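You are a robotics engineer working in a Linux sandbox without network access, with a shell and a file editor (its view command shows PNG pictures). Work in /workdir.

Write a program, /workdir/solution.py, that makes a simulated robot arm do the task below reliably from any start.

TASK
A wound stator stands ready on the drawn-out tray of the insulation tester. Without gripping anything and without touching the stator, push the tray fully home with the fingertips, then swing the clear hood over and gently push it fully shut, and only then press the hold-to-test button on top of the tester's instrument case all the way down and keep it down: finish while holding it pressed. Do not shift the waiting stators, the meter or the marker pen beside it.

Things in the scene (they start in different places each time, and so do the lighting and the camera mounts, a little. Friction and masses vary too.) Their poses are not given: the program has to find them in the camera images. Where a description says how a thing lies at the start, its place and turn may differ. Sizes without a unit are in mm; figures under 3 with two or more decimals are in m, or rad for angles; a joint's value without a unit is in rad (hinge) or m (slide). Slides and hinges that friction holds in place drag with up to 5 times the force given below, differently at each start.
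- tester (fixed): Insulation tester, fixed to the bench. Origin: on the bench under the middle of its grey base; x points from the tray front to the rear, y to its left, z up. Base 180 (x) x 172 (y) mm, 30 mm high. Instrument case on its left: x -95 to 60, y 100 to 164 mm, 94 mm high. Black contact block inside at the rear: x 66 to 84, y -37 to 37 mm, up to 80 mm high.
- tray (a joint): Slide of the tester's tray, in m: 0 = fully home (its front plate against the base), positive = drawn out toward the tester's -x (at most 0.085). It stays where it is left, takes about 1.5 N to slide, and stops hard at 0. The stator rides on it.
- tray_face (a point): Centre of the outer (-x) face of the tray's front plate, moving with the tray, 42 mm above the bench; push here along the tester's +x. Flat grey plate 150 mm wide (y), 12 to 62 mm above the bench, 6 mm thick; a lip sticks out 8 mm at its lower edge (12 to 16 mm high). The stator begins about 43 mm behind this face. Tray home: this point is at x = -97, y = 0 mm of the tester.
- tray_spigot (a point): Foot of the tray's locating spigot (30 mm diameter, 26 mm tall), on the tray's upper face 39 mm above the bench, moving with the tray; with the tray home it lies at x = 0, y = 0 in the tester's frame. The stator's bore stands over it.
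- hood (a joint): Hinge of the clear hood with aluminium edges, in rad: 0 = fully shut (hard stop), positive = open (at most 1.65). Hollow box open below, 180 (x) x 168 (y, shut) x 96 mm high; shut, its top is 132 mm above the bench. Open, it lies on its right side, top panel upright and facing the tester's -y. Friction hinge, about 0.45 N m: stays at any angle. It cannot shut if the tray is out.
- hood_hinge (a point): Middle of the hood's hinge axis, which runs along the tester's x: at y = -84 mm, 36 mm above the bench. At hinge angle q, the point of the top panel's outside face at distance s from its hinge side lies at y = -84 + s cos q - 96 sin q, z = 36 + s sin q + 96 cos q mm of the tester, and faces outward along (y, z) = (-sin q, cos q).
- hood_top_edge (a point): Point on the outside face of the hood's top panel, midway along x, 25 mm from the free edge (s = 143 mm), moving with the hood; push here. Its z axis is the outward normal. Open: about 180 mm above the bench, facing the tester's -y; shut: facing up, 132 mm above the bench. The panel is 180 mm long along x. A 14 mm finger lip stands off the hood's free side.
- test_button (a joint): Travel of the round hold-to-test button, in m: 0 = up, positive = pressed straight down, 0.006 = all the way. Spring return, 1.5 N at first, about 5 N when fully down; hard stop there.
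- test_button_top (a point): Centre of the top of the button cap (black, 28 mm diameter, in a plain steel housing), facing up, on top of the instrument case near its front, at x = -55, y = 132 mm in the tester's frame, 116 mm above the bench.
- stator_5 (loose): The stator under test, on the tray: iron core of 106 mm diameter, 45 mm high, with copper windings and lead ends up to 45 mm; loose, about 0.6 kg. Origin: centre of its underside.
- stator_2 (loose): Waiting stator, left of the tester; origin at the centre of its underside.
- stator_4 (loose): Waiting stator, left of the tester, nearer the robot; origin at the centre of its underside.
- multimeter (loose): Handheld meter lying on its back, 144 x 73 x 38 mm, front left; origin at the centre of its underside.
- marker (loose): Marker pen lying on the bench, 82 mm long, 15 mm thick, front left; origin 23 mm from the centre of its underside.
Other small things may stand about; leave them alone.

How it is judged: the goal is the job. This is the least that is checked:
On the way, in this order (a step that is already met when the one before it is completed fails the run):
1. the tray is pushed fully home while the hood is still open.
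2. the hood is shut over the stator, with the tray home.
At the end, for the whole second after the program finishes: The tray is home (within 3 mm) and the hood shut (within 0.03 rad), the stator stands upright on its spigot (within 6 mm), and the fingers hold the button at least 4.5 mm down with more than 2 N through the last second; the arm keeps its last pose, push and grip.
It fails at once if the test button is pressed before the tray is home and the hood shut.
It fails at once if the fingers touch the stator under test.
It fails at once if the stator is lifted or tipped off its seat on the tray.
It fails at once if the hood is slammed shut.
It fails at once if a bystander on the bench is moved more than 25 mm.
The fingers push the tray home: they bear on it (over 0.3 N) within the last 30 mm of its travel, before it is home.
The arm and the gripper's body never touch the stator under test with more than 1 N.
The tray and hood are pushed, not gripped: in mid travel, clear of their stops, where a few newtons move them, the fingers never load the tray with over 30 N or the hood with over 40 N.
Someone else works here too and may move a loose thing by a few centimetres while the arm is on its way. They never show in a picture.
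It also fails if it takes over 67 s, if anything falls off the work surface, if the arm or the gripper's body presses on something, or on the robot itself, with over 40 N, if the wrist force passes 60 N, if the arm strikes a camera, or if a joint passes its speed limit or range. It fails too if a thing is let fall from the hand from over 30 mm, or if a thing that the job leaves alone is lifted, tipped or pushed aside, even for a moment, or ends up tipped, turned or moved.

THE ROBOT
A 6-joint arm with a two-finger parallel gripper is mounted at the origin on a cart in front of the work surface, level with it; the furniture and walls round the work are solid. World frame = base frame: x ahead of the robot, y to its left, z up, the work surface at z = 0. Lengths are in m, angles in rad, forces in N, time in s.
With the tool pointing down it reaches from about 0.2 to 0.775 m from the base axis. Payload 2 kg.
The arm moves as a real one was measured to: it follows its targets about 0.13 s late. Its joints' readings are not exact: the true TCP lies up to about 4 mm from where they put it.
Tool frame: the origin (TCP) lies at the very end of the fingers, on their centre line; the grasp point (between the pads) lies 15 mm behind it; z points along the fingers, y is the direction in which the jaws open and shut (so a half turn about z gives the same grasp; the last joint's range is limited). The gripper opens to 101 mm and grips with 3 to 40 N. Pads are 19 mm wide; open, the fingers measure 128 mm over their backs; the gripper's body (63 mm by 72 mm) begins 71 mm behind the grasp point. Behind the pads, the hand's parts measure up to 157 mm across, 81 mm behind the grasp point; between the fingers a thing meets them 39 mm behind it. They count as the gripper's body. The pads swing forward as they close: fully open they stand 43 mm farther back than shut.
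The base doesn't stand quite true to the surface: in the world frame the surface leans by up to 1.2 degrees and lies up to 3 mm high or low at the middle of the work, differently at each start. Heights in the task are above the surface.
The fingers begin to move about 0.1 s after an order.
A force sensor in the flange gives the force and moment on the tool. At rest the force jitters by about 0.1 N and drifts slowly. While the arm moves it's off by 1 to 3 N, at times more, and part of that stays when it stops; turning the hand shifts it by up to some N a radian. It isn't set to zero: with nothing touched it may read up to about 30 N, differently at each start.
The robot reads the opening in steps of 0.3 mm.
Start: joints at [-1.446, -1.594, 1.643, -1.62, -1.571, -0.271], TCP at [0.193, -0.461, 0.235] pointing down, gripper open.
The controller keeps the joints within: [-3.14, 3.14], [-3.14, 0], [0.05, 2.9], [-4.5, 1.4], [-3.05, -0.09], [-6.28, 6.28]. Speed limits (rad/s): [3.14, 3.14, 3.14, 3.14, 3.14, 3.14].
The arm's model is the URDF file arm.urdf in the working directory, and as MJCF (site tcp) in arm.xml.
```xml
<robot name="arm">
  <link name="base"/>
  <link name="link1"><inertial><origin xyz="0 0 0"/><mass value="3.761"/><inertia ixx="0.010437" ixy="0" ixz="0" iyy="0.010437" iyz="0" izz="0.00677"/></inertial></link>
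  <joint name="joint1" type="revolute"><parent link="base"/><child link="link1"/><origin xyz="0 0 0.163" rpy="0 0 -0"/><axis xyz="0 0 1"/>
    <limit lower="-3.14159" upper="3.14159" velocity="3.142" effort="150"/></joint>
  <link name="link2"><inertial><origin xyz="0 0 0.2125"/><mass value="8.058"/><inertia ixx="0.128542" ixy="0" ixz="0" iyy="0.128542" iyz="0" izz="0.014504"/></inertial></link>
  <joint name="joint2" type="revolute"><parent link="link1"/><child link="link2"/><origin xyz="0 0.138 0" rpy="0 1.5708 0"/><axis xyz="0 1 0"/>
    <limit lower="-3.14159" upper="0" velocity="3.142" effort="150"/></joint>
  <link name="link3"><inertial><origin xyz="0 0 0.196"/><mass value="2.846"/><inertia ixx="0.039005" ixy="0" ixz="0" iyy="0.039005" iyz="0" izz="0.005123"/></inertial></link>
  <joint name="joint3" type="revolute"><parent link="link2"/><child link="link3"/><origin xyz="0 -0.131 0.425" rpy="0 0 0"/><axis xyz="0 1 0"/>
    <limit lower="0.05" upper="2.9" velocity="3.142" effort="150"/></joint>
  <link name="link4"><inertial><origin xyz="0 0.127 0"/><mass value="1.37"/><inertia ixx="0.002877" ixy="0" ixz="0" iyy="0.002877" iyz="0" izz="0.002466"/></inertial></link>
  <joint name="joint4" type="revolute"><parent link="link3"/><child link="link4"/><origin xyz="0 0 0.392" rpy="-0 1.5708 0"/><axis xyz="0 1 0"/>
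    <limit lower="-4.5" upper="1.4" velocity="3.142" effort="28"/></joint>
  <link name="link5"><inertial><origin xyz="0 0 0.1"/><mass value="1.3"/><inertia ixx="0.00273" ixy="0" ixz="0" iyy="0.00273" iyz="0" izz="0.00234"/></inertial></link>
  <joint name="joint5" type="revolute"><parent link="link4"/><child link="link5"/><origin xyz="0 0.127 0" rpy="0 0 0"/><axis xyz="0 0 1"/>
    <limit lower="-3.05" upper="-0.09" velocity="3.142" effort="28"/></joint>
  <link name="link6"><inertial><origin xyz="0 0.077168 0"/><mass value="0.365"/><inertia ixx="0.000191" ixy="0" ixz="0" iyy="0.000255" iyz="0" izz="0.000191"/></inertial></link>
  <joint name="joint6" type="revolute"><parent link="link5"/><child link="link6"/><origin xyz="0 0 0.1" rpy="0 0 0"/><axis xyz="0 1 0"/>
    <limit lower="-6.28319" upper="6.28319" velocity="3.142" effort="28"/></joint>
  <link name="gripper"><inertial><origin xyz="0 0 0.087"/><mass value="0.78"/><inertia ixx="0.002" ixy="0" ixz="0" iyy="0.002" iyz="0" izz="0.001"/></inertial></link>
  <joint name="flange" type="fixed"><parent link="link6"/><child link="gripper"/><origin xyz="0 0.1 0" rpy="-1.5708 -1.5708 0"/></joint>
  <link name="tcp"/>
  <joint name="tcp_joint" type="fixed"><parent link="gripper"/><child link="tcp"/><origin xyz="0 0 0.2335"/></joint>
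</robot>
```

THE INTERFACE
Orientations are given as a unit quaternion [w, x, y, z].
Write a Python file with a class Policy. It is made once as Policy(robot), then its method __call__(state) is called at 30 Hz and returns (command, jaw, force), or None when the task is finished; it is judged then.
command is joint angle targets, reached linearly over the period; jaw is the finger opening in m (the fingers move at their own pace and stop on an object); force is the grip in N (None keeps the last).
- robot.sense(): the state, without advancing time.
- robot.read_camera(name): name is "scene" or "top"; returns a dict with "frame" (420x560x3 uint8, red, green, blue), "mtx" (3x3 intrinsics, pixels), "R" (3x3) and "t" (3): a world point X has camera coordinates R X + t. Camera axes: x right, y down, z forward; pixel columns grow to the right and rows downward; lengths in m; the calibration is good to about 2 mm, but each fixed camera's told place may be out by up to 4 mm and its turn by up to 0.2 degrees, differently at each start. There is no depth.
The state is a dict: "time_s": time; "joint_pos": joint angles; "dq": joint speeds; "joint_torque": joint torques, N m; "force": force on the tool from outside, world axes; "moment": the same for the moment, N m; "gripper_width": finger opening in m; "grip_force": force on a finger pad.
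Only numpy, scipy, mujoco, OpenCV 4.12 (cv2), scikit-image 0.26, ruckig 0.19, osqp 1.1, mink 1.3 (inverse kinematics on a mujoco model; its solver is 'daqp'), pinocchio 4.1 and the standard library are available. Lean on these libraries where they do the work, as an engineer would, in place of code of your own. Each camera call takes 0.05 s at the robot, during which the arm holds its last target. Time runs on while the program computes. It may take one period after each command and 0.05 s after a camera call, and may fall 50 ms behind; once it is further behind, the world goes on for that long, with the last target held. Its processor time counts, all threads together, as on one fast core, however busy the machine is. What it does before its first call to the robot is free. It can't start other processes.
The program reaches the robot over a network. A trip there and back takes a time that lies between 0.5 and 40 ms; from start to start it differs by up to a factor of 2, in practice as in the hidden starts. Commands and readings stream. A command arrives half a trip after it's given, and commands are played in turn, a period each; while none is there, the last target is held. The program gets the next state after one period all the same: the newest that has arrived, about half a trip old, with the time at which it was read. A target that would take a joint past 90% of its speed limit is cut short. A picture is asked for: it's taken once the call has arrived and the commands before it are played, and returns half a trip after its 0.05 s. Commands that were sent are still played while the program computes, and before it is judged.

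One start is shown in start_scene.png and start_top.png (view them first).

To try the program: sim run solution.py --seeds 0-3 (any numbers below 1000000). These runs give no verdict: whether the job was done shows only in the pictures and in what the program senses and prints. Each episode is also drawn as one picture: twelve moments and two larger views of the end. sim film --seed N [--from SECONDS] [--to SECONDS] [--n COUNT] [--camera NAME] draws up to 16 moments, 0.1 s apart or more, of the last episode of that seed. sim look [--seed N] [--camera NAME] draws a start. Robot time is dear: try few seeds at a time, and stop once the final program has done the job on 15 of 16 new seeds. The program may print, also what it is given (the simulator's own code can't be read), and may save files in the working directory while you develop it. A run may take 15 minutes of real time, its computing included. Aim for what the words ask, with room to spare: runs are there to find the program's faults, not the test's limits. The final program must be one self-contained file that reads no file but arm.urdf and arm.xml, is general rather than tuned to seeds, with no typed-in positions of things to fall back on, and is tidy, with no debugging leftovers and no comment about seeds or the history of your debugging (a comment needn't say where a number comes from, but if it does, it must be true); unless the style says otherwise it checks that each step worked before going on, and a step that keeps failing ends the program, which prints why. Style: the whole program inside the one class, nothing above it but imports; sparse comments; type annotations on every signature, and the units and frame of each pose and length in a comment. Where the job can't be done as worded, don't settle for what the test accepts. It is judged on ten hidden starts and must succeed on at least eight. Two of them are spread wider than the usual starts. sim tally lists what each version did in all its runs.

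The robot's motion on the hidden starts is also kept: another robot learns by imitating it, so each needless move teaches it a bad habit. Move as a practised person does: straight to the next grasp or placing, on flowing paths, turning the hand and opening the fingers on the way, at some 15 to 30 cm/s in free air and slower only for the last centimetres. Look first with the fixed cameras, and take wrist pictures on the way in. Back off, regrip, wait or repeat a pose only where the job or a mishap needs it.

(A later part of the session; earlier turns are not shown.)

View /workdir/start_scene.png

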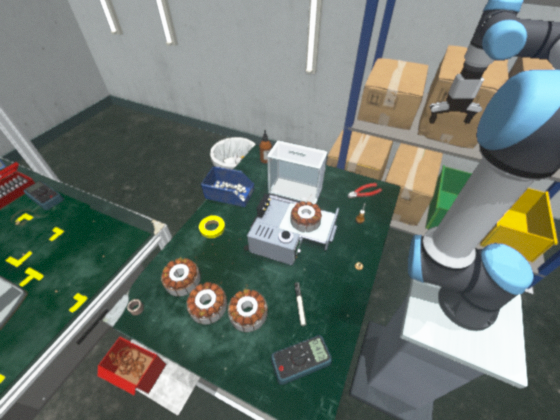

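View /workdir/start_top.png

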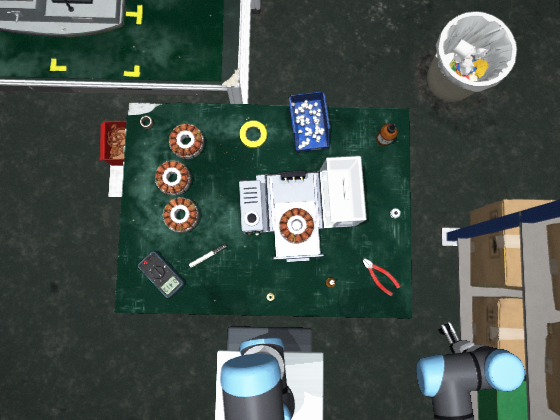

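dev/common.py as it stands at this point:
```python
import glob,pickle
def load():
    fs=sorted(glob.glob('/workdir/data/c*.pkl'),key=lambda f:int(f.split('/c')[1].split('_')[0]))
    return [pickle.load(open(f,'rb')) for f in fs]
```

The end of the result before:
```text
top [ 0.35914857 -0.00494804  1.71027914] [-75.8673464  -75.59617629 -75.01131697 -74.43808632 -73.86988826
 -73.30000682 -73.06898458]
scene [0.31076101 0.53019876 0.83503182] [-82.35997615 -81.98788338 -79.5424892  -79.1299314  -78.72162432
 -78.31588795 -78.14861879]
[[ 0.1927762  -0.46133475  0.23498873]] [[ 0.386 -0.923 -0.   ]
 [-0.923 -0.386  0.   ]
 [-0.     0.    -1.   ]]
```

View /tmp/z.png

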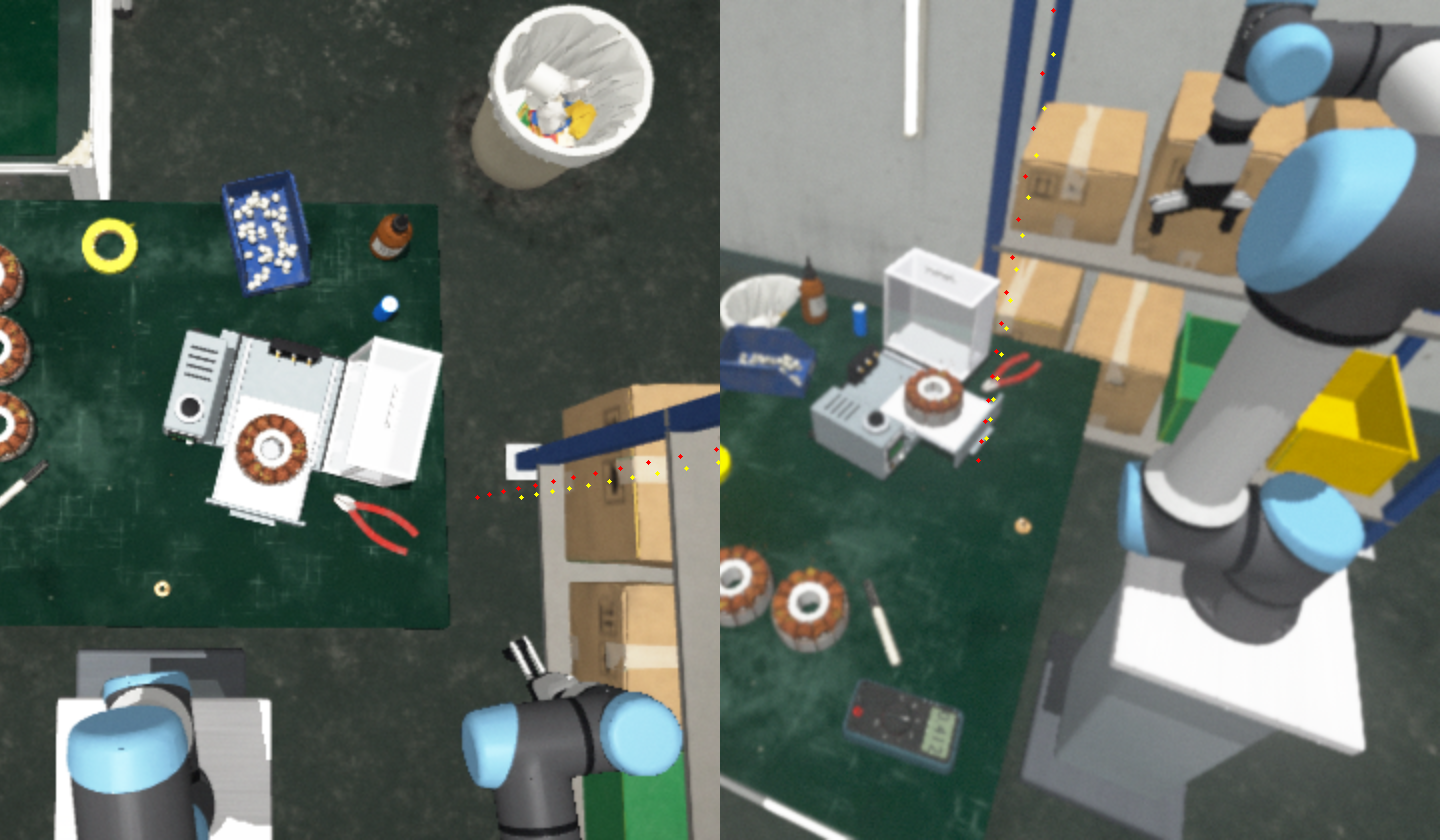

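```bash
cd /workdir; cat > solution.py <<'E'
import itertools
from collections.abc import Generator
from typing import Any

import cv2
import mink
import mujoco
import numpy as np
from scipy import ndimage
from scipy.interpolate import BSpline
from scipy.spatial.transform import Rotation, Slerp


class Policy:
    """Pushes the tester's tray home, shuts its hood and holds its test button down.

    Lengths are in m, angles in rad, forces in N, times in s. "Tester frame": origin on the bench
    under the base, x from the tray front to the rear, y to the left, z up.
    """

    Command = tuple[np.ndarray, float, float]  # joint targets (rad), jaw opening (m), grip (N)
    Leg = tuple[np.ndarray, Rotation, np.ndarray]  # TCP points (m) and turns in the tester frame, speed caps (m/s)

    DT = 1 / 30

    # Tester frame, m, with the tray home and the hood shut.
    TRAY_FACE = np.array([-0.097, 0.0, 0.042])
    HINGE = np.array([0.0, -0.084, 0.036])
    BUTTON = np.array([-0.055, 0.132, 0.116])
    # Boxes: moving part, low corner, high corner, whether its outline shows light against the bench.
    BOXES = (
        ("base", (-0.090, -0.086, 0.000), (0.090, 0.100, 0.036), False),
        ("base", (-0.095, 0.100, 0.004), (0.060, 0.164, 0.094), True),
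        ("base", (0.066, -0.037, 0.030), (0.084, 0.037, 0.080), False),
        ("tray", (-0.097, -0.075, 0.012), (-0.091, 0.075, 0.062), True),
        ("tray", (-0.105, -0.035, 0.012), (-0.097, 0.035, 0.016), False),
        ("tray", (-0.091, -0.065, 0.034), (0.068, 0.065, 0.039), True),
        ("hood", (-0.090, -0.084, 0.036), (0.090, 0.084, 0.132), True),
    )
    HOOD_HEIGHT = 0.096  # m, hinge to the top panel's outside
    BUTTON_RADIUS = 0.014  # m
    BUTTON_TRAVEL = 0.006  # m

    TIP = np.array([0.0095, 0.0135, 0.0])  # m, tool frame: half size of the shut fingers' end
    LEAN = np.radians(20)  # fingers toward the tester's +x, so that only their tips touch
    TILT = np.radians(35)  # fingers toward the open hood's panel
    DOWN = Rotation.from_euler("y", np.pi)  # tester frame: fingers down, jaws along y

    FREE_SPEED = 0.28  # m/s
    TOUCH_SPEED = 0.05  # m/s
    CREEP_SPEED = 0.009  # m/s
    ACCEL = 0.7  # m/s^2
    DOUBT = 0.010  # m, how far a stop may lie from where the cameras put it
    STOP_RISE = 6.0  # N above the drag that marks a hard stop
    MAX_PUSH = 30.0  # N
    HOLD_FORCE = 11.0  # N on the button

    def __init__(self, robot: Any) -> None:
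        self.robot = robot
        model = mujoco.MjModel.from_xml_path("arm.xml")
        self.target = mink.Configuration(model)
        self.actual = mink.Configuration(model)
        self.reach = mink.FrameTask("tcp", "site", position_cost=1.0, orientation_cost=0.3)
        self.limits = [mink.ConfigurationLimit(model)]
        self.state: dict[str, Any] = {}
        self.origin = np.zeros(3)  # m, tester origin in the world frame
        self.turn = Rotation.identity()  # tester frame to world frame
        self.script = self.run()

    def __call__(self, state: dict[str, Any]) -> Command | None:
        self.state = state
        try:
            return next(self.script, None)
        except RuntimeError as error:
            print(f"Giving up: {error}")
            return None

    # ---- The job ----

    def run(self) -> Generator[Command, None, None]:
        self.target.update(np.array(self.state["joint_pos"]))
        tray, hood = self.locate_tester()
        yield from self.push_tray(tray)
        yield from self.shut_hood(hood)
        yield from self.hold_button()

    def push_tray(self, drawn: float) -> Generator[Command, None, None]:
        """drawn: how far the tray stands out, m."""
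        ahead = np.array([1.0, 0.0, 0.0])
        turn = Rotation.from_euler("y", -self.LEAN) * self.DOWN
        home = self.TRAY_FACE - ahead * self.tip_extent(turn, ahead)  # m, TCP in the tester frame
        travel = np.arange(-drawn - self.DOUBT, self.DOUBT + 0.005, 0.0005)  # m past home
        points = home + np.outer(travel, ahead)
        speeds = np.select([travel > -self.DOUBT, travel < -drawn + self.DOUBT],
                           [self.CREEP_SPEED, self.TOUCH_SPEED], 0.10)
        # Come down steeply just before the plate, above whatever stands on the bench.
        via = points[0] + np.array([[-0.035, -0.03, 0.19], [-0.03, 0, 0.07], [-0.025, 0, 0], [0, 0, 0]])
        push = points, Rotation.concatenate([turn] * len(points)), speeds
        yield from self.push_to_stop("tray", [self.curve(via, turn), push], home, ahead)

    def shut_hood(self, opening: float) -> Generator[Command, None, None]:
        """opening: hinge angle, rad."""
        lever = 0.14  # m, hinge side of the panel to the fingertips
        margin = self.DOUBT / lever
        angles = np.arange(opening + 1.5 * margin, -1.5 * margin, -0.003)
        points, turns = self.hood_poses(angles, opening)
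        speeds = np.interp(angles, [margin, 0.3, 0.6, opening - 0.3, opening - margin],
                           [1.2 * self.CREEP_SPEED, 0.09, 0.15, 0.15, self.TOUCH_SPEED])
        # Back off the tray, rise, and pass round the front of the hood to its outside.
        here, _ = self.pose(self.target)
        _, y, z = points[0]
        via = np.array([here + [-0.03, 0, 0], [-0.145, -0.02, z - 0.02], [-0.145, y - 0.025, z],
                        points[0] + [-0.01, -0.03, -0.005], points[0]])
        shut = self.hood_poses(np.zeros(1), opening)[0][0]
        legs = [self.curve(via, turns[0]), (points, turns, speeds)]
        yield from self.push_to_stop("hood", legs, shut, np.array([0.0, 0.0, -1.0]))

    def hood_poses(self, angles: np.ndarray, opening: float) -> tuple[np.ndarray, Rotation]:
        """TCP points (m) and turns in the tester frame that touch the panel at these hinge angles."""
        share = np.clip(angles / opening, 0, 1)
        turns = Rotation.from_euler("yx", np.outer(share, [-self.LEAN, self.TILT])) * self.DOWN
        panel = Rotation.from_euler("x", angles[:, None])
        # The tips drift toward the free edge, so that their friction helps to shut the hood.
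        along = 0.138 - 0.008 * angles / opening
        out = self.HOOD_HEIGHT + self.tip_extent(turns, panel.apply([0, 0, 1]))
        return self.HINGE + panel.apply(np.c_[np.full(len(angles), -0.025), along, out]), turns

    def hold_button(self) -> Generator[Command, None, None]:
        down = np.array([0.0, 0.0, -1.0])
        here, _ = self.pose(self.target)
        travel = np.arange(-0.006, self.BUTTON_TRAVEL + 0.007, 0.0005)  # m below the cap's top
        points = self.BUTTON + np.outer(travel, down)
        via = np.array([here + [0, 0, 0.028], points[0] + [0, 0, 0.035], points[0]])
        press = points, Rotation.concatenate([self.DOWN] * len(points)), np.full(len(points), self.CREEP_SPEED)
        free: list[float] = []
        for point, turn in self.schedule([self.curve(via, self.DOWN), press]):
            yield self.command(point, turn)
            now, _ = self.sensed_pose()
            if now[2] > self.BUTTON[2] + 0.003:
                free.append(self.push(down))
            elif self.push(down) - np.median(free[-8:]) > 7.5:
                break
        else:
            raise RuntimeError("the button's stop was not felt")
        zero = float(np.median(free[-8:]))
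        point = now
        for _ in range(45):
            point = point + down * np.clip(0.000004 * (self.HOLD_FORCE - self.push(down) + zero), -0.0002, 0.0002)
            yield self.command(point, self.DOWN)

    def push_to_stop(self, name: str, legs: list[Leg], end: np.ndarray,
                     direction: np.ndarray) -> Generator[Command, None, None]:
        """Follows the legs until a hard stop is felt near `end` (m); both vectors in the tester frame."""
        history: list[float] = []
        for point, turn in self.schedule(legs):
            yield self.command(point, turn)
            history.append(self.push(direction))
            now, _ = self.sensed_pose()
            miss = float((now - end) @ direction)
            near = len(history) > 30 and np.linalg.norm(now - end) < 1.5 * self.DOUBT
            if near and history[-1] - np.median(history[-18:-4]) > self.STOP_RISE:
                print(f"{name}: stop felt {1000 * miss:+.1f} mm from where it was expected")
                self.command(now, turn)
                self.origin += self.turn.apply(miss * direction)
                return
        raise RuntimeError(f"the {name}'s stop was not felt")

    # ---- Motion ----

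    def pose(self, arm: mink.Configuration) -> tuple[np.ndarray, Rotation]:
        """TCP point (m) and turn in the tester frame."""
        tcp = arm.get_transform_frame_to_world("tcp", "site")
        back = self.turn.inv()
        return back.apply(tcp.translation() - self.origin), back * Rotation.from_matrix(tcp.rotation().as_matrix())

    def sensed_pose(self) -> tuple[np.ndarray, Rotation]:
        """TCP point (m) and turn in the tester frame, by the joint readings."""
        self.actual.update(np.array(self.state["joint_pos"]))
        return self.pose(self.actual)

    def push(self, direction: np.ndarray) -> float:
        """Force (N, with the sensor's offset) that the tool exerts along a tester-frame direction."""
        return float(-self.turn.apply(direction) @ self.state["force"])

    def tip_extent(self, turn: Rotation, direction: np.ndarray) -> np.ndarray:
        """How far (m) the fingertips' corner stands out from the TCP along a tester-frame direction."""
        return np.abs(turn.inv().apply(direction)) @ self.TIP

    def curve(self, via: np.ndarray, turn: Rotation) -> Leg:
        """Free-air spline from the present target, shaped by `via` (m, tester frame), ending at its last row."""
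        start, start_turn = self.pose(self.target)
        controls = np.vstack([start, via])
        knots = np.r_[0, 0, 0, np.linspace(0, 1, len(controls) - 2), 1, 1, 1]
        points = BSpline(knots, controls, 3)(np.linspace(0, 1, 300, endpoint=False))
        done = np.r_[0, np.cumsum(np.linalg.norm(np.diff(points, axis=0), axis=1))]
        share = np.clip(done / (0.92 * done[-1]), 0, 1)
        turns = Slerp([0, 1], Rotation.concatenate([start_turn, turn]))(share**2 * (3 - 2 * share))
        return points, turns, np.full(len(points), self.FREE_SPEED)

    def schedule(self, legs: list[Leg]) -> list[tuple[np.ndarray, Rotation]]:
        """One TCP pose (m, tester frame) per period along the joined legs, from rest to rest."""
        points = np.vstack([leg[0] for leg in legs])
        turns = Rotation.concatenate([leg[1] for leg in legs])
        speeds = np.concatenate([leg[2] for leg in legs])
        steps = np.linalg.norm(np.diff(points, axis=0), axis=1)
        path = np.r_[0, np.cumsum(steps)]
        bend = np.linalg.norm(np.gradient(np.gradient(points, path, axis=0), path, axis=0), axis=1)
        caps = np.minimum(speeds**2, 1.2 * self.ACCEL / (ndimage.median_filter(bend, 9) + 1e-6))
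        caps[[0, -1]] = 0
        ramp = 2 * self.ACCEL * path
        caps = np.minimum.accumulate(caps - ramp) + ramp
        caps = np.minimum.accumulate((caps + ramp)[::-1])[::-1] - ramp
        speeds = np.sqrt(np.maximum(caps, 0))
        times = np.r_[0, np.cumsum(2 * steps / (speeds[1:] + speeds[:-1]))]
        done = np.interp(np.arange(-self.DT, times[-1] + 3 * self.DT, self.DT), times, path)
        done = np.clip(ndimage.uniform_filter1d(done, 5, mode="nearest"), 0, path[-1])
        return list(zip(np.array([np.interp(done, path, axis) for axis in points.T]).T, Slerp(path, turns)(done)))

    def command(self, point: np.ndarray, turn: Rotation) -> Command:
        """Joint targets for a TCP point (m) and turn in the tester frame, with the fingers shut."""
        goal = mink.SO3.from_matrix((self.turn * turn).as_matrix())
        self.reach.set_target(mink.SE3.from_rotation_and_translation(goal, self.origin + self.turn.apply(point)))
        for _ in range(3):
            step = mink.solve_ik(self.target, [self.reach], self.DT, "daqp", damping=1e-5, limits=self.limits)
            self.target.integrate_inplace(step, self.DT)
        if np.linalg.norm(self.reach.compute_error(self.target)[:3]) > 0.003:
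            raise RuntimeError("the path leaves the arm's reach")
        return self.target.q, 0.0, 20.0

    # ---- Vision ----
    # A "fit" is 12 numbers: the tester's origin (m) and rotation vector (rad) in the world frame,
    # the tray's slide (m), the hood's angle (rad), and each camera's image shift (pixels).

    def locate_tester(self) -> tuple[float, float]:
        """Sets the tester's pose; returns the tray's slide (m) and the hood's angle (rad)."""
        for _ in range(3):
            cameras = [self.robot.read_camera(name) for name in ("top", "scene")]
            fit, matched = self.refine(self.search(cameras[0]), cameras)
            if matched > 0.55:
                self.origin, self.turn = fit[:3].copy(), Rotation.from_rotvec(fit[3:6])
                print(f"tester at {fit[:3].round(3)} m, turned {fit[5]:.2f} rad; "
                      f"tray {fit[6]:.3f} m, hood {fit[7]:.2f} rad; {matched:.0%} of its outline matched")
                return float(fit[6]), float(fit[7])
        raise RuntimeError("the tester was not found in the pictures")

    def search(self, camera: dict[str, np.ndarray]) -> np.ndarray:
        """Rough fit from the top view: tries every dark spot in a light ring as the button, at every turn."""
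        rgb = camera["frame"].astype(np.float32)
        light = np.clip(rgb.min(axis=2) / 140, 0, 1)
        copper = np.clip((rgb[..., 0] - rgb[..., 2]) / 50, 0, 1)
        eye = -camera["R"].T @ camera["t"]  # m, world frame
        radius = np.hypot(*np.mgrid[-10:11, -10:11]) * (eye[2] - self.BUTTON[2]) / camera["mtx"][0, 0]  # m
        cap, rim = radius < 0.012, (radius > 0.016) & (radius < 0.024)
        response = cv2.filter2D(light, -1, rim / rim.sum() - cap / cap.sum())
        rows, cols = np.nonzero(response == ndimage.maximum_filter(response, 9))
        best = np.argsort(-response[rows, cols])[:25]
        rays = np.c_[cols[best], rows[best], np.ones(len(best))] @ np.linalg.inv(camera["mtx"]).T @ camera["R"]
        buttons = eye + rays * (self.BUTTON[2] - eye[2]) / rays[:, 2:]  # m, world frame

        drawn, opening = 0.075, 1.55  # m, rad: first guesses for a tray that is out and a hood that is open
        patches = (  # how it should look, and where (m, tester frame)
            (light, self.grid((-0.085, -0.025, 0.045), (0.110, 0.154), 0.094)),  # case
            (light, self.grid((0.01, 0.03), (-0.05, 0, 0.05), 0.030)),  # base
            (light, self.grid((-0.145,), (-0.05, 0, 0.05), 0.039)),  # tray
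            (light, self.grid((-0.075, 0, 0.075), (-0.12, -0.15), 0.190)),  # hood
            (1 - light, self.grid((0.072, 0.078), (-0.025, 0, 0.025), 0.080)),  # contact block
            (1 - light, self.grid((-0.07, -0.02, 0.03), (0.2,), 0.0)),  # bench
            (copper, self.ring(np.array([-drawn, 0, 0.084]), 0.040)),  # windings
        )
        yaws = np.radians(np.arange(-180, 180, 2.0))
        turns = Rotation.from_euler("z", yaws[:, None]).as_matrix()
        origins = buttons[:, None] - turns @ self.BUTTON
        score = np.ones(origins.shape[:2])
        for image, points in patches:
            pixels = self.project(camera, origins[:, :, None] + points @ turns.transpose(0, 2, 1))
            score *= 0.1 + self.sample(image, pixels).mean(axis=-1)
        spot, yaw = np.unravel_index(score.argmax(), score.shape)
        return np.r_[origins[spot, yaw], 0, 0, yaws[yaw], drawn, opening, np.zeros(4)]

    def refine(self, guess: np.ndarray, cameras: list[dict[str, np.ndarray]]) -> tuple[np.ndarray, float]:
        """Pulls the model's outline onto light-to-dark edges; returns the fit and the share that matched."""
        spread = np.array([1, 1, 0.003, 0.01, 0.01, 1, 0.05, 0.5, 1.1, 1.1, 0.9, 0.9])  # of the guess
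        images = [cv2.GaussianBlur(cam["frame"].min(axis=2).astype(np.float32), (0, 0), 0.6) for cam in cameras]
        fit = guess.copy()
        for window in (10, 8, 6, 4, 2.5, 2):  # pixels
            outlines = [self.outline(fit, camera) for camera in cameras]
            normals = [np.vstack([marks[:, 3:] for marks in outline.values()]) for outline in outlines]
            drawn = self.draw(fit, cameras, outlines)
            found = [self.find_edges(*view, window) for view in zip(images, drawn, normals)]
            edges, seen = (np.concatenate(column) for column in zip(*found))
            across = np.vstack(normals)
            for _ in range(2):
                trials = np.array([np.vstack(self.draw(trial, cameras, outlines))
                                   for trial in np.vstack([fit, fit + 1e-5 * np.eye(len(fit))])])
                misses = ((trials - edges) * across).sum(axis=2)
                miss, slopes = misses[0], (misses[1:] - misses[0]) / 1e-5
                weighted = slopes * seen / (4 + (8 * miss / window) ** 2)
                fit -= np.linalg.solve(weighted @ slopes.T + np.diag(spread**-2),
                                       weighted @ miss + (fit - guess) / spread**2)
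        return fit, float(np.mean(seen & (np.abs(miss) < 1)))

    def outline(self, fit: np.ndarray, camera: dict[str, np.ndarray]) -> dict[str, np.ndarray]:
        """Per part, rows of an outline point (m, tester frame) and its image normal toward the dark side."""
        cover = np.zeros(camera["frame"].shape[:2], np.uint8)
        sides = []
        for part, low, high, shows in self.BOXES:
            corners = np.array(list(itertools.product(*zip(low, high))))
            pixels = self.project(camera, self.place(fit, part, corners)).astype(np.float32)
            hull = cv2.convexHull(pixels, returnPoints=False).ravel()
            cv2.fillConvexPoly(cover, pixels[hull].round().astype(np.int32), 1)
            if shows:
                sides += [(part, corners[[a, b]], pixels[[a, b]]) for a, b in zip(hull, np.roll(hull, -1))]
        marks: dict[str, list[np.ndarray]] = {"base": [], "tray": [], "hood": []}
        for part, ends, pixels in sides:
            side = pixels[1] - pixels[0]
            length = np.hypot(*side)
            share = np.arange(2, length - 2, 1.5)[:, None] / length
            normal = np.array([side[1], -side[0]]) / length
            clear = self.sample(cover, pixels[0] + share * side + 3 * normal) == 0
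            marks[part].append(np.c_[ends[0] + share * (ends[1] - ends[0]), np.tile(normal, (len(share), 1))][clear])
        cap = self.ring(self.BUTTON - [0, 0, self.BUTTON_TRAVEL / 2], self.BUTTON_RADIUS)
        pixels = self.project(camera, self.place(fit, "base", cap))
        inward = pixels.mean(axis=0) - pixels
        marks["base"].append(np.c_[cap, inward / np.linalg.norm(inward, axis=1, keepdims=True)])
        return {part: np.vstack(rows) for part, rows in marks.items()}

    def draw(self, fit: np.ndarray, cameras: list[dict[str, np.ndarray]],
             outlines: list[dict[str, np.ndarray]]) -> list[np.ndarray]:
        """Per camera, the pixels at which a fit puts the outline points."""
        return [self.project(camera, np.vstack([self.place(fit, part, marks[:, :3]) for part, marks in outline.items()]))
                + shift for camera, outline, shift in zip(cameras, outlines, fit[8:].reshape(-1, 2))]

    def find_edges(self, image: np.ndarray, pixels: np.ndarray, normals: np.ndarray,
                   window: float) -> tuple[np.ndarray, np.ndarray]:
        """Steepest fall in brightness within `window` pixels along each normal, and whether it is an edge."""
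        line = pixels[:, None] + np.arange(-window, window + 0.01, 0.25)[:, None] * normals[:, None]
        profile = self.sample(image, line)
        fall = profile[:, :-4] - profile[:, 4:]
        best = fall.argmax(axis=1)
        seen = (fall.max(axis=1) > 10) & (best > 0) & (best < fall.shape[1] - 1)
        return line[np.arange(len(best)), best + 2], seen

    def place(self, fit: np.ndarray, part: str, points: np.ndarray) -> np.ndarray:
        """World points (m) of a part's points (m, tester frame, tray home and hood shut)."""
        if part == "tray":
            points = points - [fit[6], 0, 0]
        elif part == "hood":
            points = self.HINGE + (points - self.HINGE) @ cv2.Rodrigues(np.array([fit[7], 0, 0]))[0].T
        return fit[:3] + points @ cv2.Rodrigues(fit[3:6])[0].T

    @staticmethod
    def project(camera: dict[str, np.ndarray], points: np.ndarray) -> np.ndarray:
        """Pixels (column, row) of world points (m)."""
        rays = (points @ camera["R"].T + camera["t"]) @ camera["mtx"].T
        return rays[..., :2] / rays[..., 2:]

    @staticmethod
    def sample(image: np.ndarray, pixels: np.ndarray) -> np.ndarray:
        return ndimage.map_coordinates(image, [pixels[..., 1], pixels[..., 0]], order=1, mode="nearest")

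    @staticmethod
    def grid(xs: tuple[float, ...], ys: tuple[float, ...], z: float) -> np.ndarray:
        """Level grid of points (m, tester frame)."""
        return np.array(list(itertools.product(xs, ys, (z,))))

    @staticmethod
    def ring(centre: np.ndarray, radius: float) -> np.ndarray:
        """Level circle of points (m, tester frame)."""
        angles = np.linspace(0, 2 * np.pi, 32, endpoint=False)
        return centre + radius * np.c_[np.cos(angles), np.sin(angles), np.zeros(len(angles))]
E
cat > dev/off.py <<'E'
import sys,time; sys.path[:0]=['/workdir','/workdir/dev']
import numpy as np, mujoco
from solution import Policy
from common import load
from scipy.spatial.transform import Rotation
np.set_printoptions(precision=3,suppress=True,linewidth=200)
Q0=np.array([-1.446, -1.594, 1.643, -1.62, -1.571, -0.271])
class R:
    def __init__(s,d): s.d=d
    def read_camera(s,n): return s.d[n]
def boxdist(p,lo,hi): return np.linalg.norm(np.maximum(np.maximum(np.array(lo)-p,p-hi),0),axis=-1)
def kin(x,y,yaw,tray,hood,verbose=False):
    P=Policy(None); P.origin=np.array([x,y,0.]); P.turn=Rotation.from_euler('z',yaw)
    P.locate_tester=lambda:(tray,hood)
    q=Q0; log=[]; ph=0; worst=0
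    while True:
        P.actual.update(q); p,r=P.pose(P.actual); f=np.zeros(3)
        if ph==0 and abs(p[1])<.01 and p[2]<.05 and p[0]>-.1059: f=np.array([-10.,0,0]); ph=1
        elif ph==1 and p[1]>0.03 and p[2]<.132: f=np.array([0,0,10.]); ph=2
        elif ph==2 and p[2]<.116: f=np.array([0,0,1.5+min(.116-p[2],.006)*583+max(.110-p[2],0)*2e4])
        t=time.process_time()
        c=P({'joint_pos':q,'force':P.turn.apply(f),'time_s':len(log)/30,'gripper_width':0.,'dq':np.zeros(6)}); worst=max(worst,time.process_time()-t)
        if c is None: break
        q=c[0]; P.actual.update(q)
        log.append(np.r_[q,p,P.actual.data.xpos[[4,5,6],1].min(),ph,r.as_quat()])
    L=np.array(log); v=np.abs(np.diff(L[:,:6],axis=0)).max()*30
    if verbose:
        sp=np.r_[0,np.linalg.norm(np.diff(L[:,6:9],axis=0),axis=1)*30]
        for i in range(0,len(L),4): print(round(i/30,2),L[i,6:9]*1000,round(sp[i],3),L[i,:6])
    return 'T %.1f ph %d vmax %.2f elbow %.2f..%.2f q5 %.2f..%.2f ymin %.2f cpu %.3f'%(len(L)/30,ph,v,L[:,2].min(),L[:,2].max(),L[:,4].min(),L[:,4].max(),L[:,9].min(),worst)
if __name__=='__main__':
    if 'v' in sys.argv[1]:
        for d in load():
            P=Policy(R(d)); t=time.process_time(); g=P.search(d['top']); P.locate_tester(); print('   ',g[[0,1,5]],round(time.process_time()-t,2))
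    if 'k' in sys.argv[1]:
        print(kin(.61,-.06,0,.078,1.6,True))
    if 'w' in sys.argv[1]:
        for x in (.53,.66,.70):
            for y in (-.24,-.18,.1):
                for yaw in (-.4,.25,.4): print(x,y,yaw,kin(x,y,yaw,.08,1.65))
E
python dev/off.py vk; python dev/off.py w | grep -v felt
```

```text
tester at [ 0.596 -0.177 -0.   ] m, turned -0.24 rad; tray 0.079 m, hood 1.63 rad; 89% of its outline matched
    [ 0.595 -0.179 -0.279] 1.16
tester at [ 0.601 -0.011  0.   ] m, turned 0.23 rad; tray 0.080 m, hood 1.50 rad; 85% of its outline matched
    [ 0.593 -0.013  0.175] 0.75
tester at [ 0.636  0.005 -0.001] m, turned -0.20 rad; tray 0.079 m, hood 1.59 rad; 85% of its outline matched
    [ 0.632 -0.001 -0.244] 0.35
tester at [0.633 0.019 0.   ] m, turned 0.04 rad; tray 0.075 m, hood 1.50 rad; 88% of its outline matched
    [0.625 0.012 0.   ] 0.83
tester at [ 0.615 -0.096 -0.   ] m, turned -0.11 rad; tray 0.075 m, hood 1.49 rad; 86% of its outline matched
    [ 0.604 -0.099 -0.175] 0.86
tester at [ 0.595 -0.125  0.002] m, turned -0.21 rad; tray 0.079 m, hood 1.48 rad; 87% of its outline matched
    [ 0.587 -0.126 -0.244] 0.91
tester at [ 0.61  -0.06   0.001] m, turned -0.06 rad; tray 0.080 m, hood 1.55 rad; 88% of its outline matched
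    [ 0.604 -0.063 -0.105] 1.1
tester at [0.656 0.029 0.   ] m, turned -0.14 rad; tray 0.076 m, hood 1.63 rad; 86% of its outline matched
    [ 0.649  0.026 -0.209] 0.73
tester at [ 0.603 -0.058  0.   ] m, turned 0.14 rad; tray 0.079 m, hood 1.62 rad; 83% of its outline matched
    [ 0.596 -0.062  0.07 ] 0.38
tester at [ 0.642 -0.068  0.001] m, turned 0.15 rad; tray 0.078 m, hood 1.49 rad; 85% of its outline matched
    [ 0.629 -0.074  0.07 ] 0.31
tester at [ 0.596 -0.178  0.001] m, turned -0.17 rad; tray 0.079 m, hood 1.42 rad; 90% of its outline matched
    [ 0.588 -0.179 -0.244] 0.32
tester at [ 0.595 -0.113 -0.   ] m, turned -0.23 rad; tray 0.075 m, hood 1.63 rad; 85% of its outline matched
    [ 0.587 -0.115 -0.279] 0.7
tester at [0.599 0.04  0.001] m, turned -0.16 rad; tray 0.077 m, hood 1.44 rad; 83% of its outline matched
    [ 0.591  0.04  -0.209] 0.8
tester at [0.643 0.036 0.002] m, turned -0.12 rad; tray 0.077 m, hood 1.64 rad; 87% of its outline matched
    [ 0.638  0.031 -0.175] 0.61
tester at [ 0.591 -0.011  0.001] m, turned 0.18 rad; tray 0.080 m, hood 1.53 rad; 85% of its outline matched
    [ 0.58  -0.015  0.105] 0.7
tester at [ 0.586 -0.134 -0.002] m, turned -0.22 rad; tray 0.077 m, hood 1.42 rad; 90% of its outline matched
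    [ 0.58  -0.135 -0.279] 0.84
tray: stop felt +0.3 mm from where it was expected
hood: stop felt +0.2 mm from where it was expected
0.0 [-417.147 -401.319  235.204] 0.0 [-1.446 -1.595  1.644 -1.62  -1.571 -0.271]
0.13 [-415.526 -398.119  235.172] 0.043 [-1.44  -1.603  1.652 -1.62  -1.571 -0.264]
0.27 [-410.318 -387.841  235.059] 0.117 [-1.423 -1.624  1.672 -1.618 -1.57  -0.239]
0.4 [-399.211 -365.902  234.707] 0.221 [-1.391 -1.663  1.708 -1.609 -1.564 -0.171]
0.53 [-383.445 -334.713  233.919] 0.277 [-1.351 -1.709  1.747 -1.592 -1.55  -0.045]
0.67 [-366.641 -301.402  232.658] 0.28 [-1.312 -1.753  1.785 -1.572 -1.526  0.122]
0.8 [-349.878 -268.091  230.878] 0.28 [-1.276 -1.797  1.824 -1.557 -1.493  0.317]
0.93 [-333.172 -234.792  228.471] 0.28 [-1.241 -1.846  1.869 -1.55  -1.453  0.534]
1.07 [-316.539 -201.522  225.279] 0.28 [-1.205 -1.9    1.921 -1.556 -1.41   0.769]
1.2 [-300.013 -168.313  221.077] 0.28 [-1.164 -1.958  1.98  -1.578 -1.368  1.018]
1.33 [-283.646 -135.226  215.511] 0.28 [-1.111 -2.019  2.045 -1.617 -1.331  1.281]
1.47 [-267.546 -102.403  207.984] 0.28 [-1.041 -2.076  2.114 -1.679 -1.307  1.554]
1.6 [-251.958  -70.203  197.376] 0.28 [-0.952 -2.12   2.186 -1.765 -1.299  1.833]
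1.73 [-237.654  -39.924  181.337] 0.276 [-0.85  -2.142  2.262 -1.878 -1.309  2.094]
1.87 [-227.792  -17.823  157.929] 0.241 [-0.774 -2.141  2.341 -2.002 -1.325  2.282]
2.0 [-224.012   -7.759  126.12 ] 0.268 [-0.74  -2.119  2.431 -2.137 -1.336  2.397]
2.13 [-221.509   -2.966   89.672] 0.272 [-0.716 -2.065  2.511 -2.285 -1.344  2.455]
2.27 [-215.415   -0.587   59.442] 0.201 [-0.692 -1.981  2.553 -2.417 -1.351  2.48 ]
2.4 [-203.318   -0.022   44.073] 0.123 [-0.66  -1.902  2.549 -2.498 -1.36   2.512]
2.53 [-192.672    0.      42.   ] 0.061 [-0.64  -1.866  2.532 -2.521 -1.365  2.531]
2.67 [-185.893    0.      42.   ] 0.05 [-0.626 -1.842  2.518 -2.534 -1.369  2.545]
2.8 [-179.226    0.      42.   ] 0.05 [-0.613 -1.819  2.504 -2.546 -1.373  2.558]
2.93 [-171.426    0.      42.   ] 0.07 [-0.596 -1.789  2.485 -2.559 -1.378  2.574]
3.07 [-159.146    0.      42.   ] 0.1 [-0.573 -1.748  2.457 -2.577 -1.384  2.597]
3.2 [-145.813    0.      42.   ] 0.1 [-0.551 -1.707  2.427 -2.591 -1.391  2.618]
3.33 [-132.48    0.     42.  ] 0.1 [-0.531 -1.669  2.396 -2.602 -1.397  2.637]
3.47 [-120.4    0.    42. ] 0.077 [-0.516 -1.639  2.371 -2.609 -1.401  2.652]
3.6 [-115.596    0.      42.   ] 0.016 [-0.511 -1.631  2.363 -2.611 -1.403  2.656]
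3.73 [-114.349    0.      42.   ] 0.009 [-0.51  -1.628  2.36  -2.611 -1.403  2.658]
3.87 [-113.149    0.      42.   ] 0.009 [-0.508 -1.624  2.357 -2.612 -1.404  2.659]
4.0 [-111.949    0.      42.   ] 0.009 [-0.507 -1.621  2.355 -2.612 -1.404  2.661]
4.13 [-110.749    0.      42.   ] 0.009 [-0.505 -1.618  2.352 -2.613 -1.405  2.662]
4.27 [-109.549    0.      42.   ] 0.009 [-0.503 -1.615  2.349 -2.613 -1.405  2.664]
4.4 [-108.349    0.      42.   ] 0.009 [-0.502 -1.612  2.346 -2.614 -1.406  2.666]
4.53 [-107.149    0.      42.   ] 0.009 [-0.5   -1.608  2.343 -2.614 -1.406  2.667]
4.67 [-105.949    0.      42.   ] 0.009 [-0.499 -1.605  2.34  -2.615 -1.406  2.669]
4.8 [-107.061   -0.006   42.024] 0.021 [-0.502 -1.612  2.346 -2.614 -1.405  2.665]
4.93 [-116.121   -0.522   43.968] 0.104 [-0.522 -1.651  2.367 -2.591 -1.397  2.647]
5.07 [-130.374   -5.48    57.523] 0.185 [-0.573 -1.723  2.365 -2.5   -1.368  2.602]
5.2 [-139.189  -20.785   83.517] 0.264 [-0.664 -1.778  2.312 -2.345 -1.306  2.522]
5.33 [-142.537  -47.524  108.734] 0.28 [-0.78  -1.777  2.229 -2.179 -1.226  2.414]
5.47 [-143.63   -81.103  124.778] 0.28 [-0.893 -1.722  2.13  -2.024 -1.153  2.301]
5.6 [-142.261 -117.076  134.533] 0.28 [-0.982 -1.629  2.014 -1.879 -1.096  2.201]
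5.73 [-136.942 -153.493  140.57 ] 0.28 [-1.043 -1.513  1.883 -1.745 -1.054  2.124]
5.87 [-124.98  -188.318  144.016] 0.274 [-1.073 -1.39   1.742 -1.633 -1.022  2.079]
6.0 [-103.355 -214.966  145.47 ] 0.252 [-1.069 -1.28   1.611 -1.558 -0.994  2.074]
6.13 [ -73.749 -229.048  145.891] 0.242 [-1.04  -1.197  1.509 -1.525 -0.97   2.099]
6.27 [ -45.498 -228.657  146.514] 0.194 [-1.003 -1.16   1.46  -1.533 -0.954  2.141]
6.4 [ -28.888 -217.579  148.173] 0.125 [-0.976 -1.16   1.46  -1.551 -0.946  2.173]
6.53 [ -25.    -208.801  150.806] 0.058 [-0.967 -1.17   1.467 -1.554 -0.943  2.183]
6.67 [ -25.    -204.194  155.7  ] 0.05 [-0.963 -1.181  1.47  -1.55  -0.942  2.188]
6.8 [ -25.    -199.428  160.36 ] 0.05 [-0.959 -1.191  1.474 -1.546 -0.94   2.193]
6.93 [ -25.    -194.48   164.828] 0.05 [-0.95  -1.204  1.477 -1.548 -0.948  2.203]
7.07 [ -25.    -189.361  169.101] 0.05 [-0.938 -1.218  1.479 -1.552 -0.96   2.216]
7.2 [ -25.    -183.622  173.498] 0.059 [-0.925 -1.233  1.483 -1.557 -0.973  2.231]
7.33 [ -25.    -175.687  178.96 ] 0.081 [-0.906 -1.253  1.488 -1.565 -0.992  2.252]
7.47 [ -25.    -164.155  185.773] 0.113 [-0.877 -1.279  1.495 -1.577 -1.018  2.283]
7.6 [ -25.    -147.87   193.426] 0.145 [-0.837 -1.312  1.506 -1.595 -1.054  2.325]
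7.73 [ -25.    -128.97   199.804] 0.15 [-0.792 -1.342  1.519 -1.615 -1.094  2.372]
7.87 [ -25.    -109.404  203.89 ] 0.15 [-0.743 -1.368  1.533 -1.638 -1.135  2.421]
8.0 [-25.    -89.49  205.612] 0.15 [-0.691 -1.39   1.547 -1.662 -1.179  2.473]
8.13 [-25.    -69.513 204.95 ] 0.15 [-0.636 -1.406  1.561 -1.688 -1.224  2.526]
8.27 [-25.    -49.757 201.915] 0.15 [-0.579 -1.417  1.575 -1.714 -1.271  2.58 ]
8.4 [-25.    -30.58  196.582] 0.148 [-0.522 -1.421  1.589 -1.739 -1.318  2.633]
8.53 [-25.    -13.398 189.605] 0.132 [-0.47  -1.42   1.6   -1.762 -1.362  2.682]
8.67 [-25.      0.8   182.056] 0.114 [-0.425 -1.414  1.609 -1.782 -1.401  2.724]
8.8 [-25.     12.416 174.485] 0.098 [-0.388 -1.407  1.616 -1.798 -1.434  2.759]
8.93 [-25.     21.716 167.362] 0.081 [-0.357 -1.399  1.621 -1.811 -1.461  2.788]
9.07 [-25.     28.696 161.291] 0.063 [-0.334 -1.391  1.625 -1.821 -1.482  2.81 ]
9.2 [-25.     33.86  156.339] 0.049 [-0.316 -1.385  1.628 -1.829 -1.499  2.827]
9.33 [-25.     37.707 152.36 ] 0.038 [-0.303 -1.379  1.63  -1.834 -1.511  2.84 ]
9.47 [-25.     40.591 149.199] 0.029 [-0.292 -1.375  1.631 -1.839 -1.521  2.85 ]
9.6 [-25.     42.766 146.705] 0.022 [-0.284 -1.371  1.632 -1.842 -1.528  2.858]
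9.73 [-25.     44.413 144.748] 0.017 [-0.278 -1.368  1.633 -1.845 -1.534  2.864]
9.87 [-25.     45.667 143.217] 0.013 [-0.274 -1.366  1.633 -1.847 -1.539  2.868]
10.0 [-25.     46.65  141.991] 0.011 [-0.27  -1.364  1.634 -1.848 -1.542  2.872]
10.13 [-25.     47.543 140.856] 0.011 [-0.267 -1.362  1.634 -1.85  -1.546  2.875]
10.27 [-25.     48.424 139.717] 0.011 [-0.263 -1.36   1.635 -1.851 -1.549  2.879]
10.4 [-25.     49.295 138.57 ] 0.011 [-0.26  -1.358  1.635 -1.853 -1.553  2.882]
10.53 [-25.     50.156 137.416] 0.011 [-0.256 -1.356  1.636 -1.854 -1.556  2.886]
10.67 [-25.     51.007 136.255] 0.011 [-0.253 -1.354  1.636 -1.856 -1.559  2.889]
10.8 [-25.     51.849 135.086] 0.011 [-0.249 -1.352  1.636 -1.857 -1.563  2.892]
10.93 [-25.     52.68  133.911] 0.011 [-0.246 -1.35   1.637 -1.858 -1.566  2.896]
11.07 [-25.     53.502 132.728] 0.011 [-0.242 -1.348  1.637 -1.86  -1.57   2.899]
11.2 [-25.     54.126 132.08 ] 0.007 [-0.241 -1.348  1.637 -1.86  -1.571  2.901]
11.33 [-25.246  54.764 136.206] 0.058 [-0.238 -1.353  1.627 -1.845 -1.571  2.903]
11.47 [-29.145  64.885 146.533] 0.15 [-0.216 -1.372  1.624 -1.823 -1.571  2.925]
11.6 [-38.782  89.902 150.82 ] 0.234 [-0.172 -1.395  1.648 -1.823 -1.571  2.97 ]
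11.73 [-49.325 117.27  143.804] 0.206 [-0.13  -1.406  1.686 -1.851 -1.571  3.012]
11.87 [-54.383 130.399 130.251] 0.115 [-0.114 -1.403  1.717 -1.885 -1.571  3.028]
12.0 [-54.998 131.995 122.46 ] 0.031 [-0.113 -1.399  1.728 -1.9   -1.571  3.029]
12.13 [-55.    132.    120.825] 0.009 [-0.113 -1.398  1.73  -1.903 -1.571  3.029]
12.27 [-55.    132.    119.625] 0.009 [-0.113 -1.397  1.732 -1.906 -1.571  3.029]
12.4 [-55.    132.    118.425] 0.009 [-0.113 -1.396  1.734 -1.909 -1.571  3.029]
12.53 [-55.    132.    117.225] 0.009 [-0.113 -1.395  1.736 -1.912 -1.571  3.029]
12.67 [-55.    132.    116.025] 0.009 [-0.113 -1.394  1.739 -1.915 -1.571  3.029]
12.8 [-55.    132.    114.825] 0.009 [-0.113 -1.393  1.741 -1.918 -1.571  3.029]
12.93 [-55.    132.    113.625] 0.009 [-0.113 -1.392  1.743 -1.921 -1.571  3.029]
13.07 [-55.    132.    112.425] 0.009 [-0.113 -1.391  1.745 -1.924 -1.571  3.029]
13.2 [-55.    132.    111.225] 0.009 [-0.113 -1.39   1.747 -1.927 -1.571  3.029]
13.33 [-55.    132.    110.025] 0.009 [-0.113 -1.389  1.749 -1.93  -1.571  3.029]
13.47 [-55.   132.   109.72] 0.0 [-0.113 -1.389  1.749 -1.93  -1.571  3.029]
13.6 [-55.    132.    109.714] 0.0 [-0.113 -1.389  1.749 -1.93  -1.571  3.029]
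13.73 [-55.   132.   109.71] 0.0 [-0.113 -1.389  1.749 -1.93  -1.571  3.029]
13.87 [-55.    132.    109.707] 0.0 [-0.113 -1.389  1.749 -1.93  -1.571  3.029]
14.0 [-55.    132.    109.705] 0.0 [-0.113 -1.389  1.749 -1.93  -1.571  3.029]
14.13 [-55.    132.    109.704] 0.0 [-0.113 -1.389  1.749 -1.93  -1.571  3.029]
14.27 [-55.    132.    109.703] 0.0 [-0.113 -1.389  1.749 -1.93  -1.571  3.029]
14.4 [-55.    132.    109.702] 0.0 [-0.113 -1.389  1.749 -1.93  -1.571  3.029]
14.53 [-55.    132.    109.701] 0.0 [-0.113 -1.389  1.749 -1.93  -1.571  3.029]
14.67 [-55.    132.    109.701] 0.0 [-0.113 -1.389  1.749 -1.93  -1.571  3.029]
14.8 [-55.    132.    109.701] 0.0 [-0.113 -1.389  1.749 -1.93  -1.571  3.029]
T 14.9 ph 2 vmax 2.09 elbow 1.46..2.56 q5 -1.57..-0.94 ymin -0.47 cpu 0.010
0.53 -0.24 -0.4 T 14.6 ph 2 vmax 2.66 elbow 1.62..2.63 q5 -1.57..-0.94 ymin -0.56 cpu 0.012
0.53 -0.24 0.25 T 14.1 ph 2 vmax 2.26 elbow 0.53..2.32 q5 -1.57..-1.10 ymin -0.69 cpu 0.013
Giving up: the path leaves the arm's reach
0.53 -0.24 0.4 T 5.3 ph 1 vmax 5.17 elbow 0.05..2.20 q5 -1.57..-1.17 ymin -0.69 cpu 0.011
0.53 -0.18 -0.4 T 14.8 ph 2 vmax 2.63 elbow 1.64..2.67 q5 -1.57..-0.93 ymin -0.50 cpu 0.012
0.53 -0.18 0.25 T 14.3 ph 2 vmax 2.04 elbow 0.87..2.43 q5 -1.57..-1.08 ymin -0.63 cpu 0.010
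0.53 -0.18 0.4 T 14.2 ph 2 vmax 1.98 elbow 0.55..2.32 q5 -1.57..-1.12 ymin -0.63 cpu 0.008
0.53 0.1 -0.4 T 15.7 ph 2 vmax 3.27 elbow 1.64..2.54 q5 -1.81..-0.89 ymin -0.46 cpu 0.013
0.53 0.1 0.25 T 15.2 ph 2 vmax 1.91 elbow 1.64..2.69 q5 -1.57..-0.97 ymin -0.46 cpu 0.013
0.53 0.1 0.4 T 15.1 ph 2 vmax 1.60 elbow 1.47..2.65 q5 -1.57..-1.00 ymin -0.46 cpu 0.013
0.66 -0.24 -0.4 T 14.8 ph 2 vmax 2.64 elbow 1.31..2.38 q5 -1.57..-0.89 ymin -0.56 cpu 0.016
Giving up: the path leaves the arm's reach
0.66 -0.24 0.25 T 5.6 ph 1 vmax 5.34 elbow 0.05..2.12 q5 -1.57..-1.08 ymin -0.67 cpu 0.012
Giving up: the path leaves the arm's reach
0.66 -0.24 0.4 T 5.4 ph 1 vmax 9.28 elbow 0.07..2.00 q5 -1.57..-1.15 ymin -0.65 cpu 0.010
0.66 -0.18 -0.4 T 15.0 ph 2 vmax 2.56 elbow 1.35..2.41 q5 -1.57..-0.89 ymin -0.50 cpu 0.012
0.66 -0.18 0.25 T 14.6 ph 2 vmax 2.61 elbow 0.05..2.22 q5 -1.57..-1.02 ymin -0.63 cpu 0.015
Giving up: the path leaves the arm's reach
0.66 -0.18 0.4 T 5.6 ph 1 vmax 5.43 elbow 0.05..2.11 q5 -1.57..-1.11 ymin -0.62 cpu 0.012
0.66 0.1 -0.4 T 15.8 ph 2 vmax 2.44 elbow 1.24..2.38 q5 -1.78..-0.88 ymin -0.46 cpu 0.012
0.66 0.1 0.25 T 15.4 ph 2 vmax 1.78 elbow 1.31..2.45 q5 -1.57..-0.92 ymin -0.46 cpu 0.012
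0.66 0.1 0.4 T 15.3 ph 2 vmax 1.61 elbow 1.05..2.40 q5 -1.57..-0.95 ymin -0.46 cpu 0.012
0.7 -0.24 -0.4 T 14.9 ph 2 vmax 2.54 elbow 1.16..2.28 q5 -1.57..-0.89 ymin -0.56 cpu 0.011
Giving up: the path leaves the arm's reach
0.7 -0.24 0.25 T 5.6 ph 1 vmax 6.24 elbow 0.19..2.05 q5 -1.57..-1.08 ymin -0.65 cpu 0.014
Giving up: the path leaves the arm's reach
0.7 -0.24 0.4 T 5.5 ph 1 vmax 6.75 elbow 0.22..1.92 q5 -1.57..-1.14 ymin -0.62 cpu 0.009
0.7 -0.18 -0.4 T 15.0 ph 2 vmax 2.48 elbow 1.20..2.31 q5 -1.57..-0.88 ymin -0.50 cpu 0.010
Giving up: the path leaves the arm's reach
0.7 -0.18 0.25 T 5.9 ph 1 vmax 5.42 elbow 0.05..2.14 q5 -1.57..-1.04 ymin -0.62 cpu 0.011
Giving up: the path leaves the arm's reach
0.7 -0.18 0.4 T 5.6 ph 1 vmax 6.43 elbow 0.20..2.03 q5 -1.57..-1.11 ymin -0.60 cpu 0.009
0.7 0.1 -0.4 T 15.9 ph 2 vmax 2.31 elbow 1.09..2.31 q5 -1.77..-0.89 ymin -0.46 cpu 0.011
0.7 0.1 0.25 T 15.4 ph 2 vmax 1.72 elbow 1.17..2.35 q5 -1.57..-0.92 ymin -0.46 cpu 0.012
0.7 0.1 0.4 T 15.4 ph 2 vmax 1.57 elbow 0.87..2.31 q5 -1.57..-0.95 ymin -0.46 cpu 0.011
```

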